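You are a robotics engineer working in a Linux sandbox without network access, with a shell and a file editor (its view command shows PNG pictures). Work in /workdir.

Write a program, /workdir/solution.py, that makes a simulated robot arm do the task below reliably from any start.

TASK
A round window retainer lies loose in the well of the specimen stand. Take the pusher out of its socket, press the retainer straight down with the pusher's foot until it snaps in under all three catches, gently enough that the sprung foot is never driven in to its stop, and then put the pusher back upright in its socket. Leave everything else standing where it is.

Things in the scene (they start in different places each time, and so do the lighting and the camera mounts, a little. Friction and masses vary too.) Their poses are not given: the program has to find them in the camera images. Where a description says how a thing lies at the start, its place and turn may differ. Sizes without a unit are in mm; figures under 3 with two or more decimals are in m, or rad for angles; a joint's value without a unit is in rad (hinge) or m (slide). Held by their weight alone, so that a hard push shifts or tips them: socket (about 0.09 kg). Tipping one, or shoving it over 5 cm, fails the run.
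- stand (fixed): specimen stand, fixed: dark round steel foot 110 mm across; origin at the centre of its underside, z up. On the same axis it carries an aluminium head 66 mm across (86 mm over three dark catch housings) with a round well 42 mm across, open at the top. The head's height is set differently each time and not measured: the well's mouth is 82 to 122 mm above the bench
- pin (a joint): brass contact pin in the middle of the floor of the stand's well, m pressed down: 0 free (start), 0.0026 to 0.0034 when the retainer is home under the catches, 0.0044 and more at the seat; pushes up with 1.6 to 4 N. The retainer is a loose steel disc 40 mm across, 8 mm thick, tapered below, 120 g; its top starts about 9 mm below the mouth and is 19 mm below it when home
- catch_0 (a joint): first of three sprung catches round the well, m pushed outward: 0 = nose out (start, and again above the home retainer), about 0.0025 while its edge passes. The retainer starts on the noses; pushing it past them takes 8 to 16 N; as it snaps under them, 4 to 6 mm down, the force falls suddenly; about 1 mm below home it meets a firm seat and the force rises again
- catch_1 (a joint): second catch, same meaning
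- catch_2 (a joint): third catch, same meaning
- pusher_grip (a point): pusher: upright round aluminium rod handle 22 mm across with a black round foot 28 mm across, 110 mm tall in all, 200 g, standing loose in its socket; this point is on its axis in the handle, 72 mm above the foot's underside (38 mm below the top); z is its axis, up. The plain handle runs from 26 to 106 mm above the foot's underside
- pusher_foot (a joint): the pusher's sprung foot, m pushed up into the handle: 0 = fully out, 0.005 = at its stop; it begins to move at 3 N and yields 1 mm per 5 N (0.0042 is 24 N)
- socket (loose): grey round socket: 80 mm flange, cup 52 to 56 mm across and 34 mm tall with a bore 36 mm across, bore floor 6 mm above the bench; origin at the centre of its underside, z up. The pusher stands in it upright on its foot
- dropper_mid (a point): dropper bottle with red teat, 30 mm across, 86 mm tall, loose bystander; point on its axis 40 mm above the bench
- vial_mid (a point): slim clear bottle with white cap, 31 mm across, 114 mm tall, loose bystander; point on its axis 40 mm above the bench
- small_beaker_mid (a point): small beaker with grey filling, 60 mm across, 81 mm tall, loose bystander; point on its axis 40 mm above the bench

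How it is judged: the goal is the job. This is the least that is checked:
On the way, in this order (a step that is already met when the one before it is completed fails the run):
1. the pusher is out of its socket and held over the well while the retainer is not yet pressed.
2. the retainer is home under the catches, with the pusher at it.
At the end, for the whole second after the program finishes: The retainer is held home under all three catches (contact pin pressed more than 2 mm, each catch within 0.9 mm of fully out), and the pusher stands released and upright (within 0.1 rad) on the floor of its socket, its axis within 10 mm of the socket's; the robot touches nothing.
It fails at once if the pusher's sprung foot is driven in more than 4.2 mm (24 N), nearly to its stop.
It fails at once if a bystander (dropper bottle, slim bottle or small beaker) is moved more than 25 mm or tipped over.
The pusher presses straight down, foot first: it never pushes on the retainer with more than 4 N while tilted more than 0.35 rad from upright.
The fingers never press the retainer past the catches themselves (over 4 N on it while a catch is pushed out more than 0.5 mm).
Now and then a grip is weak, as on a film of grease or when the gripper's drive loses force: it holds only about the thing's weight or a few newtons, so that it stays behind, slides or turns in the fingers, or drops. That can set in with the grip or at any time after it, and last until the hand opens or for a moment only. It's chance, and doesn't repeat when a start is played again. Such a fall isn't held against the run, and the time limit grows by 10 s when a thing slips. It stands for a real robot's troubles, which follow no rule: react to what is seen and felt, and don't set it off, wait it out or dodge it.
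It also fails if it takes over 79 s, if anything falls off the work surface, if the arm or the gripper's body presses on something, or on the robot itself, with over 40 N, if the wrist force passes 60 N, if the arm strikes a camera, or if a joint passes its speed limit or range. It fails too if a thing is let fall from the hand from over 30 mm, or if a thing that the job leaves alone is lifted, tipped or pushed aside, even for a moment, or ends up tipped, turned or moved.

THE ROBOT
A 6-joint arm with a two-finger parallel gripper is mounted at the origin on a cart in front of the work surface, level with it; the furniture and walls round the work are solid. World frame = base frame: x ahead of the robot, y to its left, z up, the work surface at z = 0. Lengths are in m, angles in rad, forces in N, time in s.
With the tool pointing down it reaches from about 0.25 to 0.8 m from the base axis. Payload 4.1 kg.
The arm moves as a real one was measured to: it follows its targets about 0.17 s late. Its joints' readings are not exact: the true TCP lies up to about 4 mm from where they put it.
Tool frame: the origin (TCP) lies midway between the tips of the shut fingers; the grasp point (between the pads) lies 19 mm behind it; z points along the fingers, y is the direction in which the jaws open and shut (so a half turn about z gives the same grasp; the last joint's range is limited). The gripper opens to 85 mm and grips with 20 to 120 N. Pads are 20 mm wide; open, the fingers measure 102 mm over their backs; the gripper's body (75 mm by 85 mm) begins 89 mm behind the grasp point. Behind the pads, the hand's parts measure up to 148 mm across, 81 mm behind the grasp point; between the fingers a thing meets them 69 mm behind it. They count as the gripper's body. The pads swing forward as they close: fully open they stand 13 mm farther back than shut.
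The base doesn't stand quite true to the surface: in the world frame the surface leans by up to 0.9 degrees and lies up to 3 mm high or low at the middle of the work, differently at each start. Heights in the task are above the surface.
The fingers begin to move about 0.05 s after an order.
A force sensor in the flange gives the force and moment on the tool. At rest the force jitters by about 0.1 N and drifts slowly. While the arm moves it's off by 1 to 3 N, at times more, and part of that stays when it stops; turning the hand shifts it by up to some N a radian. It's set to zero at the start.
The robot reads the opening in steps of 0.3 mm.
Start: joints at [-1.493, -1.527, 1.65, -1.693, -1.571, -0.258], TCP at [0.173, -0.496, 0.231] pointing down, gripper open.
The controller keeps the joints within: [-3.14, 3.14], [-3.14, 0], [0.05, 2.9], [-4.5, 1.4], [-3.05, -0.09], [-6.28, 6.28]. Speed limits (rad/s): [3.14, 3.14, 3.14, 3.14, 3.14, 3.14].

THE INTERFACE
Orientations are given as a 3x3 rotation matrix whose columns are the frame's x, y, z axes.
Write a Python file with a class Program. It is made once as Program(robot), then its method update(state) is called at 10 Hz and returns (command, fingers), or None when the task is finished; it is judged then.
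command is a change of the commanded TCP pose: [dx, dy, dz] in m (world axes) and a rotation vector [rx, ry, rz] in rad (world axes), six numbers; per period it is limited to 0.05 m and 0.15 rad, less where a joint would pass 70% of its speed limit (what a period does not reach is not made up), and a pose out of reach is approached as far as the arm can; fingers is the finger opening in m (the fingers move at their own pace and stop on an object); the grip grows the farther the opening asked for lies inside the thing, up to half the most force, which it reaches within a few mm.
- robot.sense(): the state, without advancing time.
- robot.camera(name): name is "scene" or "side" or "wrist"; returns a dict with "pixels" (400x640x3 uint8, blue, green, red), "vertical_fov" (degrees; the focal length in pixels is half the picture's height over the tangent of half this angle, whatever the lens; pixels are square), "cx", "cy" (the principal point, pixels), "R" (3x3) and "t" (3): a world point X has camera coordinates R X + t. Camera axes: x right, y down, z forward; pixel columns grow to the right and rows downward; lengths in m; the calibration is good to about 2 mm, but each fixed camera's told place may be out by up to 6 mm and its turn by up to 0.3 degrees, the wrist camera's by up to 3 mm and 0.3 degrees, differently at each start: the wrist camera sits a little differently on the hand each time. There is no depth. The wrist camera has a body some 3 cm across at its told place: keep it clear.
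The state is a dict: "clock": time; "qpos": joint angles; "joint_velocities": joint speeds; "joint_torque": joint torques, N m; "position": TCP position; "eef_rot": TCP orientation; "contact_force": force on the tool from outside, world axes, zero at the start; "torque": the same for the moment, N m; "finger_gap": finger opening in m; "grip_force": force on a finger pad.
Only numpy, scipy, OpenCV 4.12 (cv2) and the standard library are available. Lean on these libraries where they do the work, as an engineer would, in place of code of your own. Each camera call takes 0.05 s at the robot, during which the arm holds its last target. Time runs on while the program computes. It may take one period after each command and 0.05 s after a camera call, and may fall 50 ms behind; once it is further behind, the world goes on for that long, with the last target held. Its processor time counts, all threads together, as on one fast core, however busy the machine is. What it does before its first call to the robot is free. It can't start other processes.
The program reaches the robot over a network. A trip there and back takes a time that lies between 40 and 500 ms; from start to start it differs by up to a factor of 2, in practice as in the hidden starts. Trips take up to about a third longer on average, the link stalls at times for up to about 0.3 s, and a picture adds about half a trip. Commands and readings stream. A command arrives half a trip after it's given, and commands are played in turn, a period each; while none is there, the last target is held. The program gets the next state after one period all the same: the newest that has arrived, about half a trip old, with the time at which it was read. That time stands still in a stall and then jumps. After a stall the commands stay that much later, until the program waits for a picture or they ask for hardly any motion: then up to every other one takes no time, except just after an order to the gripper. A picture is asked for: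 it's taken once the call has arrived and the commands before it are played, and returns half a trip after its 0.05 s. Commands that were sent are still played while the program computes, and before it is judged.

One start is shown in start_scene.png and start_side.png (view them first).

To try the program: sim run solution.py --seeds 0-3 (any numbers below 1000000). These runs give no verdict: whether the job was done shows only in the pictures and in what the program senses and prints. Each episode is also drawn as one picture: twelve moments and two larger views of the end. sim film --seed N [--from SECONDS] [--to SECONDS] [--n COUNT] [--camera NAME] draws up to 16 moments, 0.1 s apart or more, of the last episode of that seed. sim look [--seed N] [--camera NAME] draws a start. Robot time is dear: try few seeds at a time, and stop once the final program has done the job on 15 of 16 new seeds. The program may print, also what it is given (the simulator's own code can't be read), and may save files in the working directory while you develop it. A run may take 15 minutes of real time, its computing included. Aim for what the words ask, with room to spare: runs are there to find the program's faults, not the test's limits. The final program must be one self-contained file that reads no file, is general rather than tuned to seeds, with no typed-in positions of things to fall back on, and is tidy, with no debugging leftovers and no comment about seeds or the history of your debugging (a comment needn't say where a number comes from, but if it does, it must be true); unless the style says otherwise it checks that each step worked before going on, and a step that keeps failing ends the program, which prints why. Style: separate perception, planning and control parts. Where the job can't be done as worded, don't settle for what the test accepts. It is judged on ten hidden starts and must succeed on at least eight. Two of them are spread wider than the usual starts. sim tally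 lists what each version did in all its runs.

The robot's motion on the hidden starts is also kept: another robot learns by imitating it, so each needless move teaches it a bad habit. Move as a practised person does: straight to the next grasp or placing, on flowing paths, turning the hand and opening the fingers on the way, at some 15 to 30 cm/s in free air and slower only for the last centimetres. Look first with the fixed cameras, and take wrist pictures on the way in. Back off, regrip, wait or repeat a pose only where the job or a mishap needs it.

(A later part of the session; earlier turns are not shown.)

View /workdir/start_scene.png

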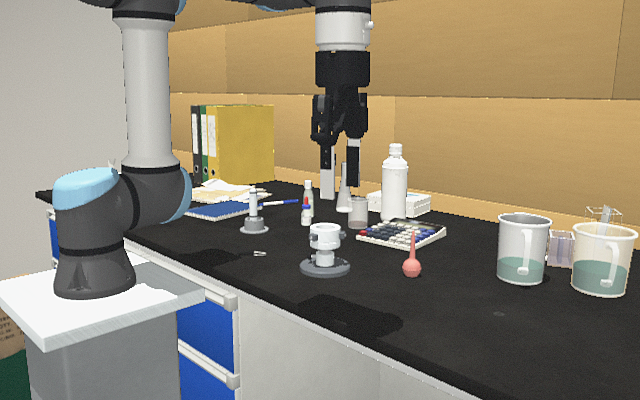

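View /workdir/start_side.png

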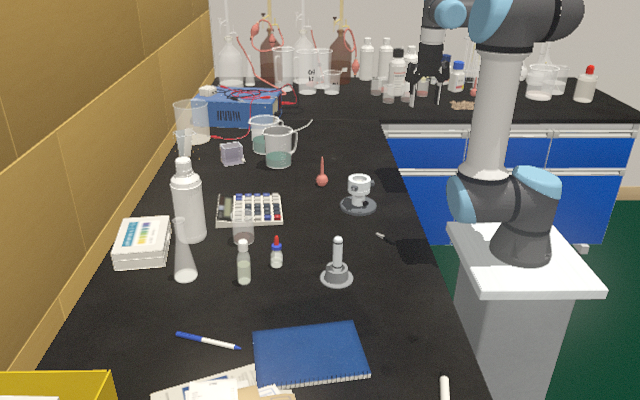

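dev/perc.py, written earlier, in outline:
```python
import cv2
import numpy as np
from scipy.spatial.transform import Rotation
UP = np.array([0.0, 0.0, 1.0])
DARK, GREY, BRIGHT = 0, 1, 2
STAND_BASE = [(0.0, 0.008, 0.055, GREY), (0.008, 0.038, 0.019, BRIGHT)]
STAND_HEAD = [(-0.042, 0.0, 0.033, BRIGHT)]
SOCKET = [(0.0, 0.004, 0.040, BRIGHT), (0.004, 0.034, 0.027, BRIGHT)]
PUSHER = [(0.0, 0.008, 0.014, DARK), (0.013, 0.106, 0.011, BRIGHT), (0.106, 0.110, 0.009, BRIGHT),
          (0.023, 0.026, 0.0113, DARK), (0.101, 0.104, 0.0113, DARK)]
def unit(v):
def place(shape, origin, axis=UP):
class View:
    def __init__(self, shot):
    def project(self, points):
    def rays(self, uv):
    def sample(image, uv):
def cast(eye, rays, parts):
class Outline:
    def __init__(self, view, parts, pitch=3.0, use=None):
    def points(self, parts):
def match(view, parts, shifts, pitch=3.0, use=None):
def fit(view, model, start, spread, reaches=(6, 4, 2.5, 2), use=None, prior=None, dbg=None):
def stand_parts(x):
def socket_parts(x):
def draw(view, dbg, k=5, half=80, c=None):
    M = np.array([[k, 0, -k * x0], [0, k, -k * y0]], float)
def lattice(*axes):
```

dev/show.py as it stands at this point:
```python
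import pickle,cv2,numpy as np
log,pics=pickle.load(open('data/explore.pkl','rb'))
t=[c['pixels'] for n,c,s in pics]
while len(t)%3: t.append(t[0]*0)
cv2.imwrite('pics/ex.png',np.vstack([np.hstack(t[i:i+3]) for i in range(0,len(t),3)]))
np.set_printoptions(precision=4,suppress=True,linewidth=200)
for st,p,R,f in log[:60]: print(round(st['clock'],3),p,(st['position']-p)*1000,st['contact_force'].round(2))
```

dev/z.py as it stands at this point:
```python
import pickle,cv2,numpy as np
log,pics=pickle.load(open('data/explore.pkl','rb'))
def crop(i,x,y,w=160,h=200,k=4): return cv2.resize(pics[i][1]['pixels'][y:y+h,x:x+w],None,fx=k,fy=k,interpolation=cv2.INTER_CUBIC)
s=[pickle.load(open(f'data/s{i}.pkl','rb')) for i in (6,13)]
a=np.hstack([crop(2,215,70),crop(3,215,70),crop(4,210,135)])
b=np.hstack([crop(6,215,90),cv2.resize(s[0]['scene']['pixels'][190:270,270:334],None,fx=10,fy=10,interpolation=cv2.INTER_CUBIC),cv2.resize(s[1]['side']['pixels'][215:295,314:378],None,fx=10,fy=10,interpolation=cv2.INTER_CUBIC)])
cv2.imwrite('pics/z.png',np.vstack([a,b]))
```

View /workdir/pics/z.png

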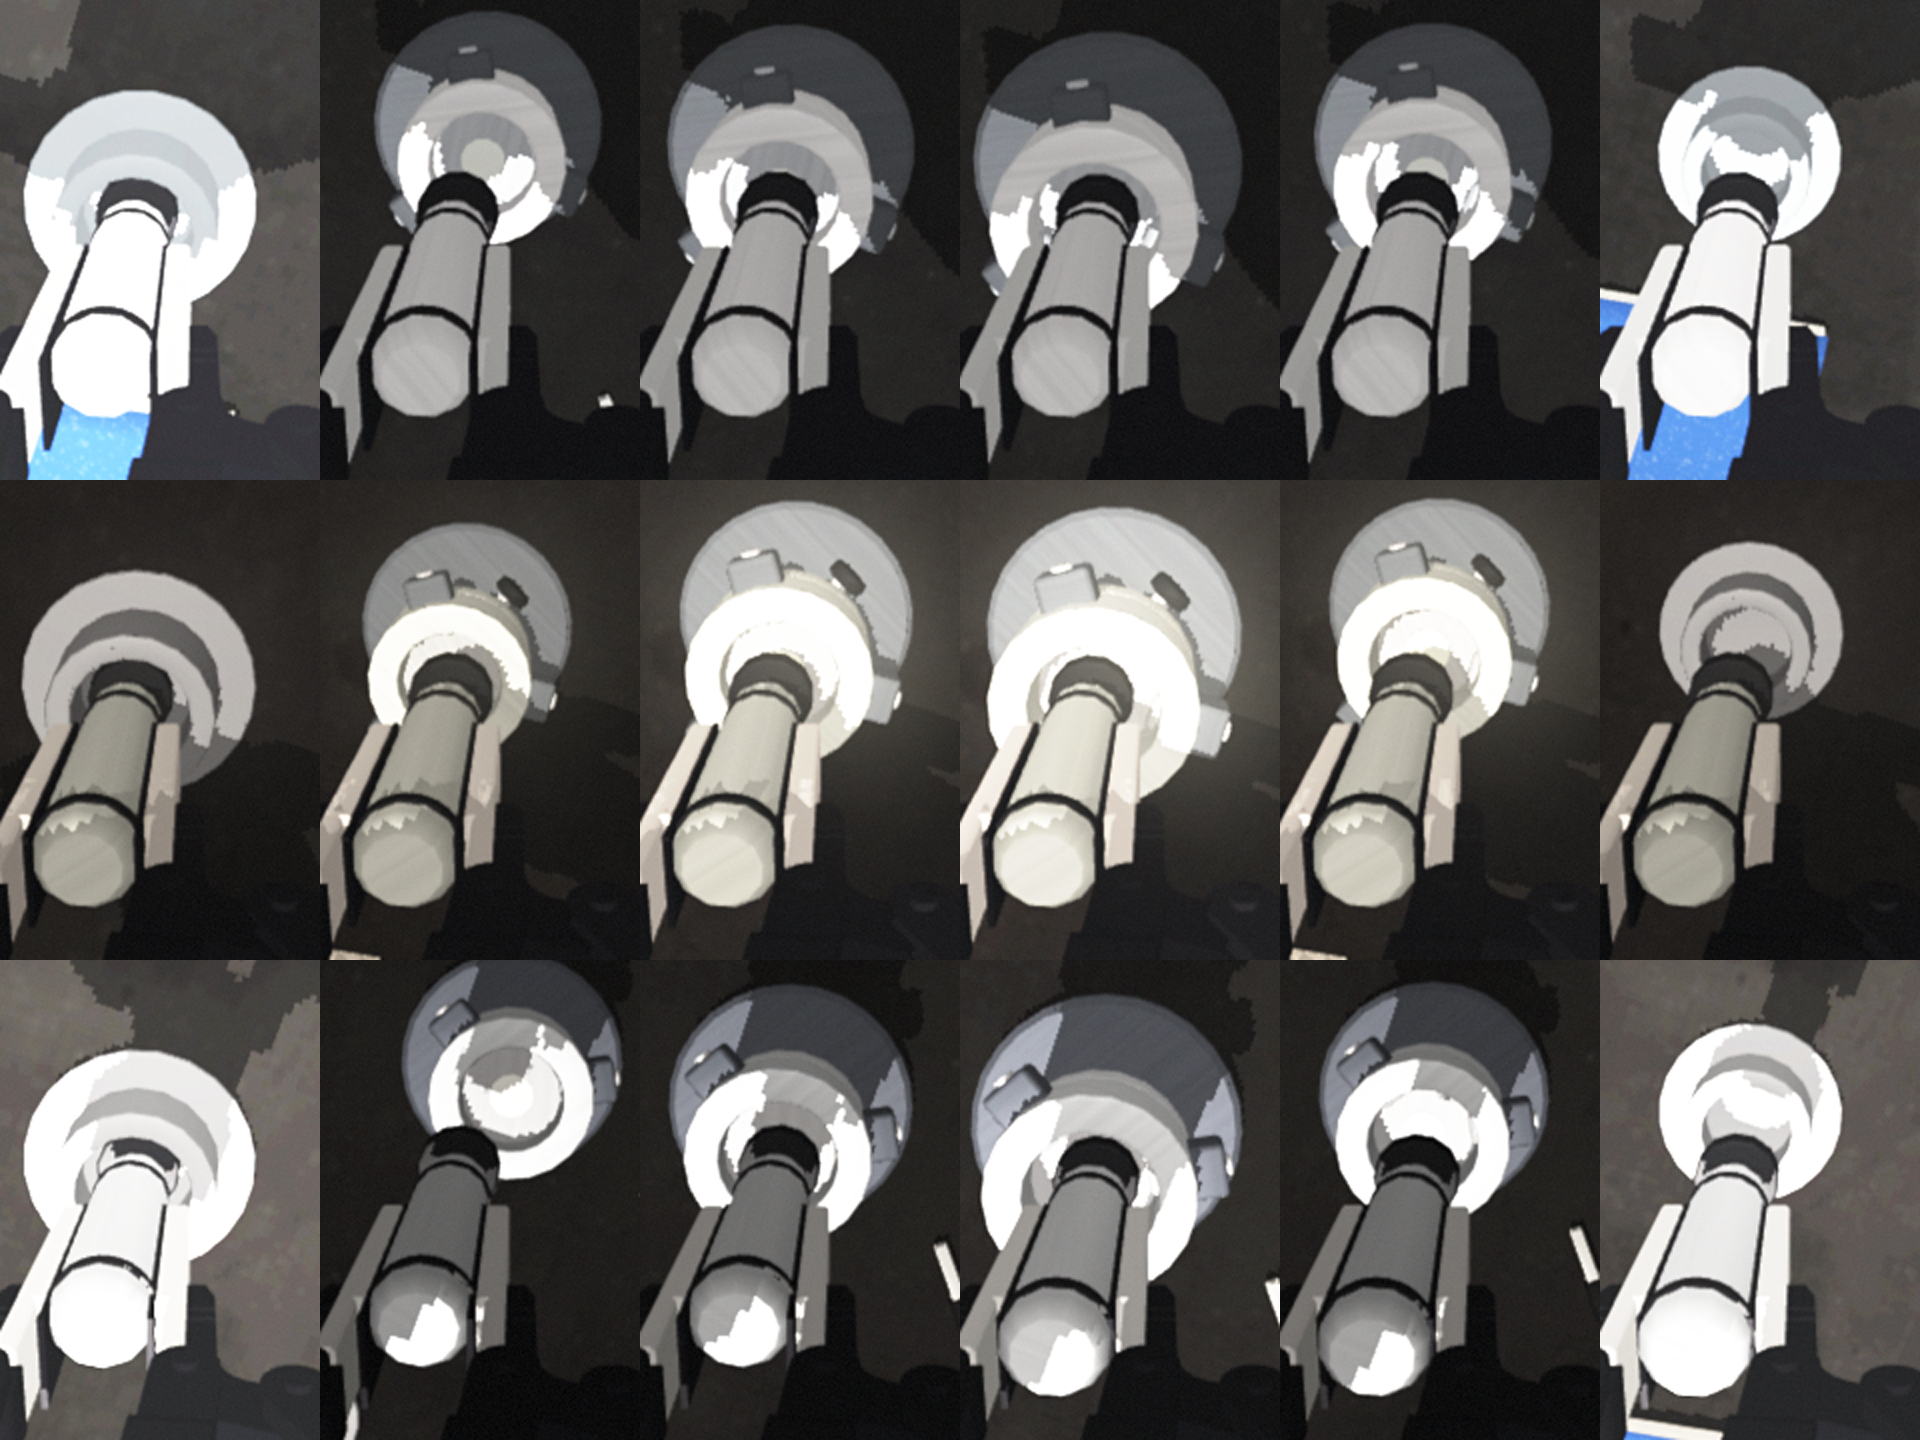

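```bash
cd /workdir; cat > dev/t3.py <<'E'
import sys; sys.path.insert(0,'dev')
from perc import *
import pickle,glob
np.set_printoptions(precision=1,suppress=True,linewidth=200)
log,pics=pickle.load(open('data/explore.pkl','rb'))
v=View(pics[4][1]); P=np.array([.5172,.2085,.0035]); ims=[]
def ruler(v,foot,k=9,half=(45,95)):
    c=v.project(foot+.055*UP).astype(int); x0,y0=c-half
    im=cv2.warpAffine(v.pixels,np.array([[k,0,-k*x0],[0,k,-k*y0]],float),(2*half[0]*k,2*half[1]*k),flags=cv2.INTER_CUBIC)
    e=v.eye-foot; e[2]=0; e=unit(e)
    for z in range(0,115,5):
        p=(v.project(foot+z*1e-3*UP+(.011 if z>12 else .014)*e)-[x0,y0])*k
        cv2.circle(im,tuple(map(int,p)),2,(0,0,255),-1); cv2.putText(im,str(z),(int(p[0])+5,int(p[1])+4),0,.45,(0,140,0))
    return im
m=lambda x:np.vstack([place([(.003,.004,.04,2),(.004,.034,.026,2)],x[:3]),place([PUSHER[1],PUSHER[2],(.1,.103,.0113,0)],x[:3]+.006*UP)])
x,q=fit(v,m,P,[.01]*3);print(x*1000,q); ims.append(ruler(v,x+.006*UP))
for fn in sorted(glob.glob('data/v0_*'))[:1]:
    log,pics=pickle.load(open(fn,'rb'))
    v=View(pics[4][1]); ims.append(ruler(v,np.array([.517,.2067,.0117])))
cv2.imwrite('pics/z.png',np.hstack(ims))
E
python3 dev/t3.py
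```

View /workdir/pics/z.png

View /workdir/pics/film_20_2.png

```text
[517.6 208.2   6.5] 0.8288973384030418
```

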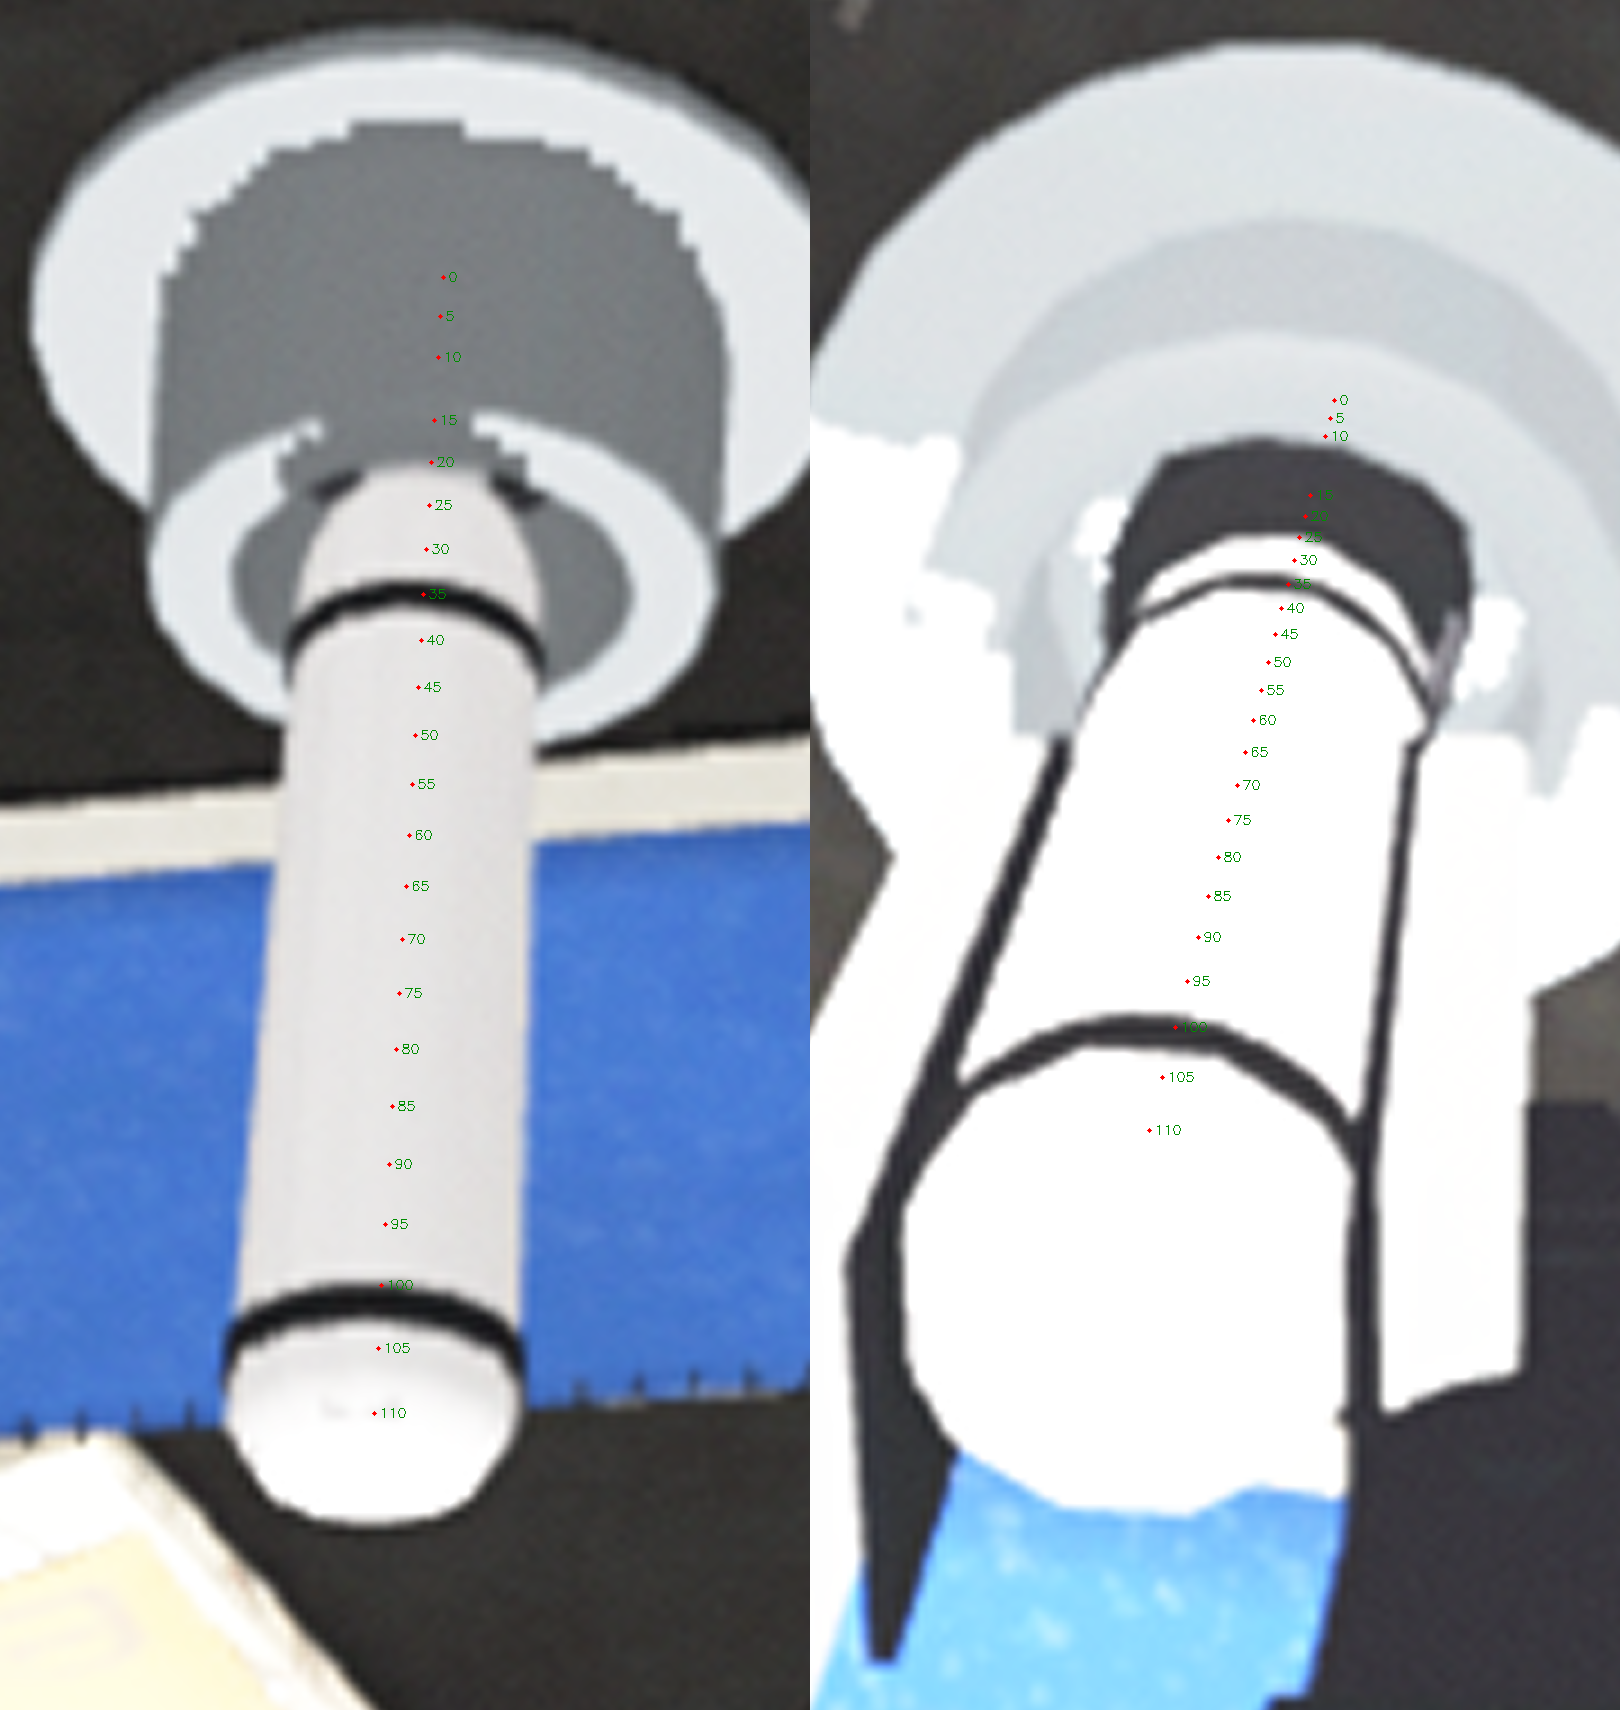

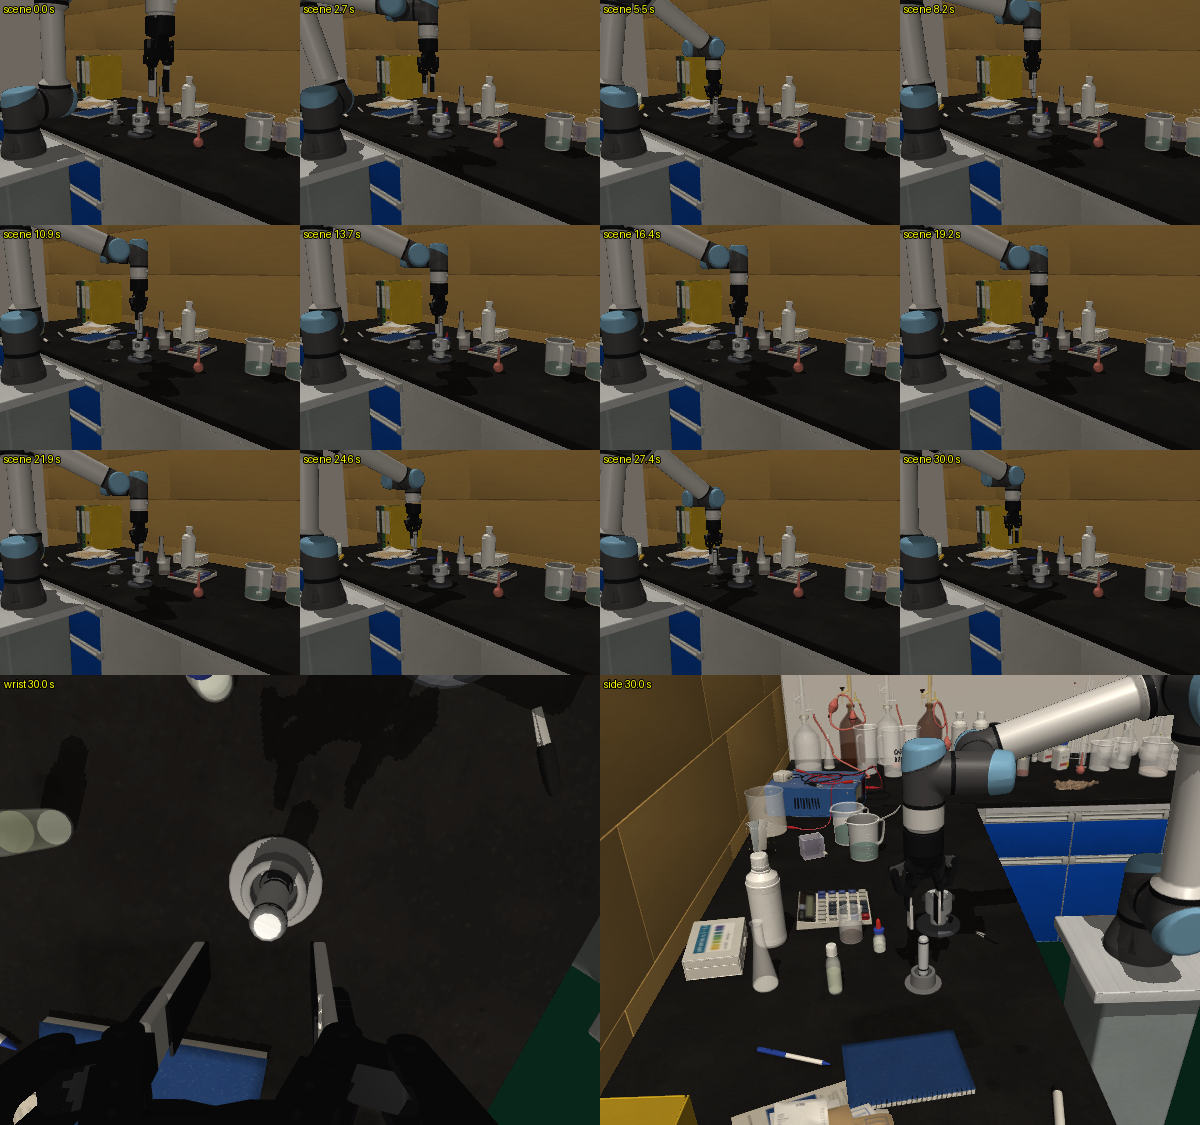

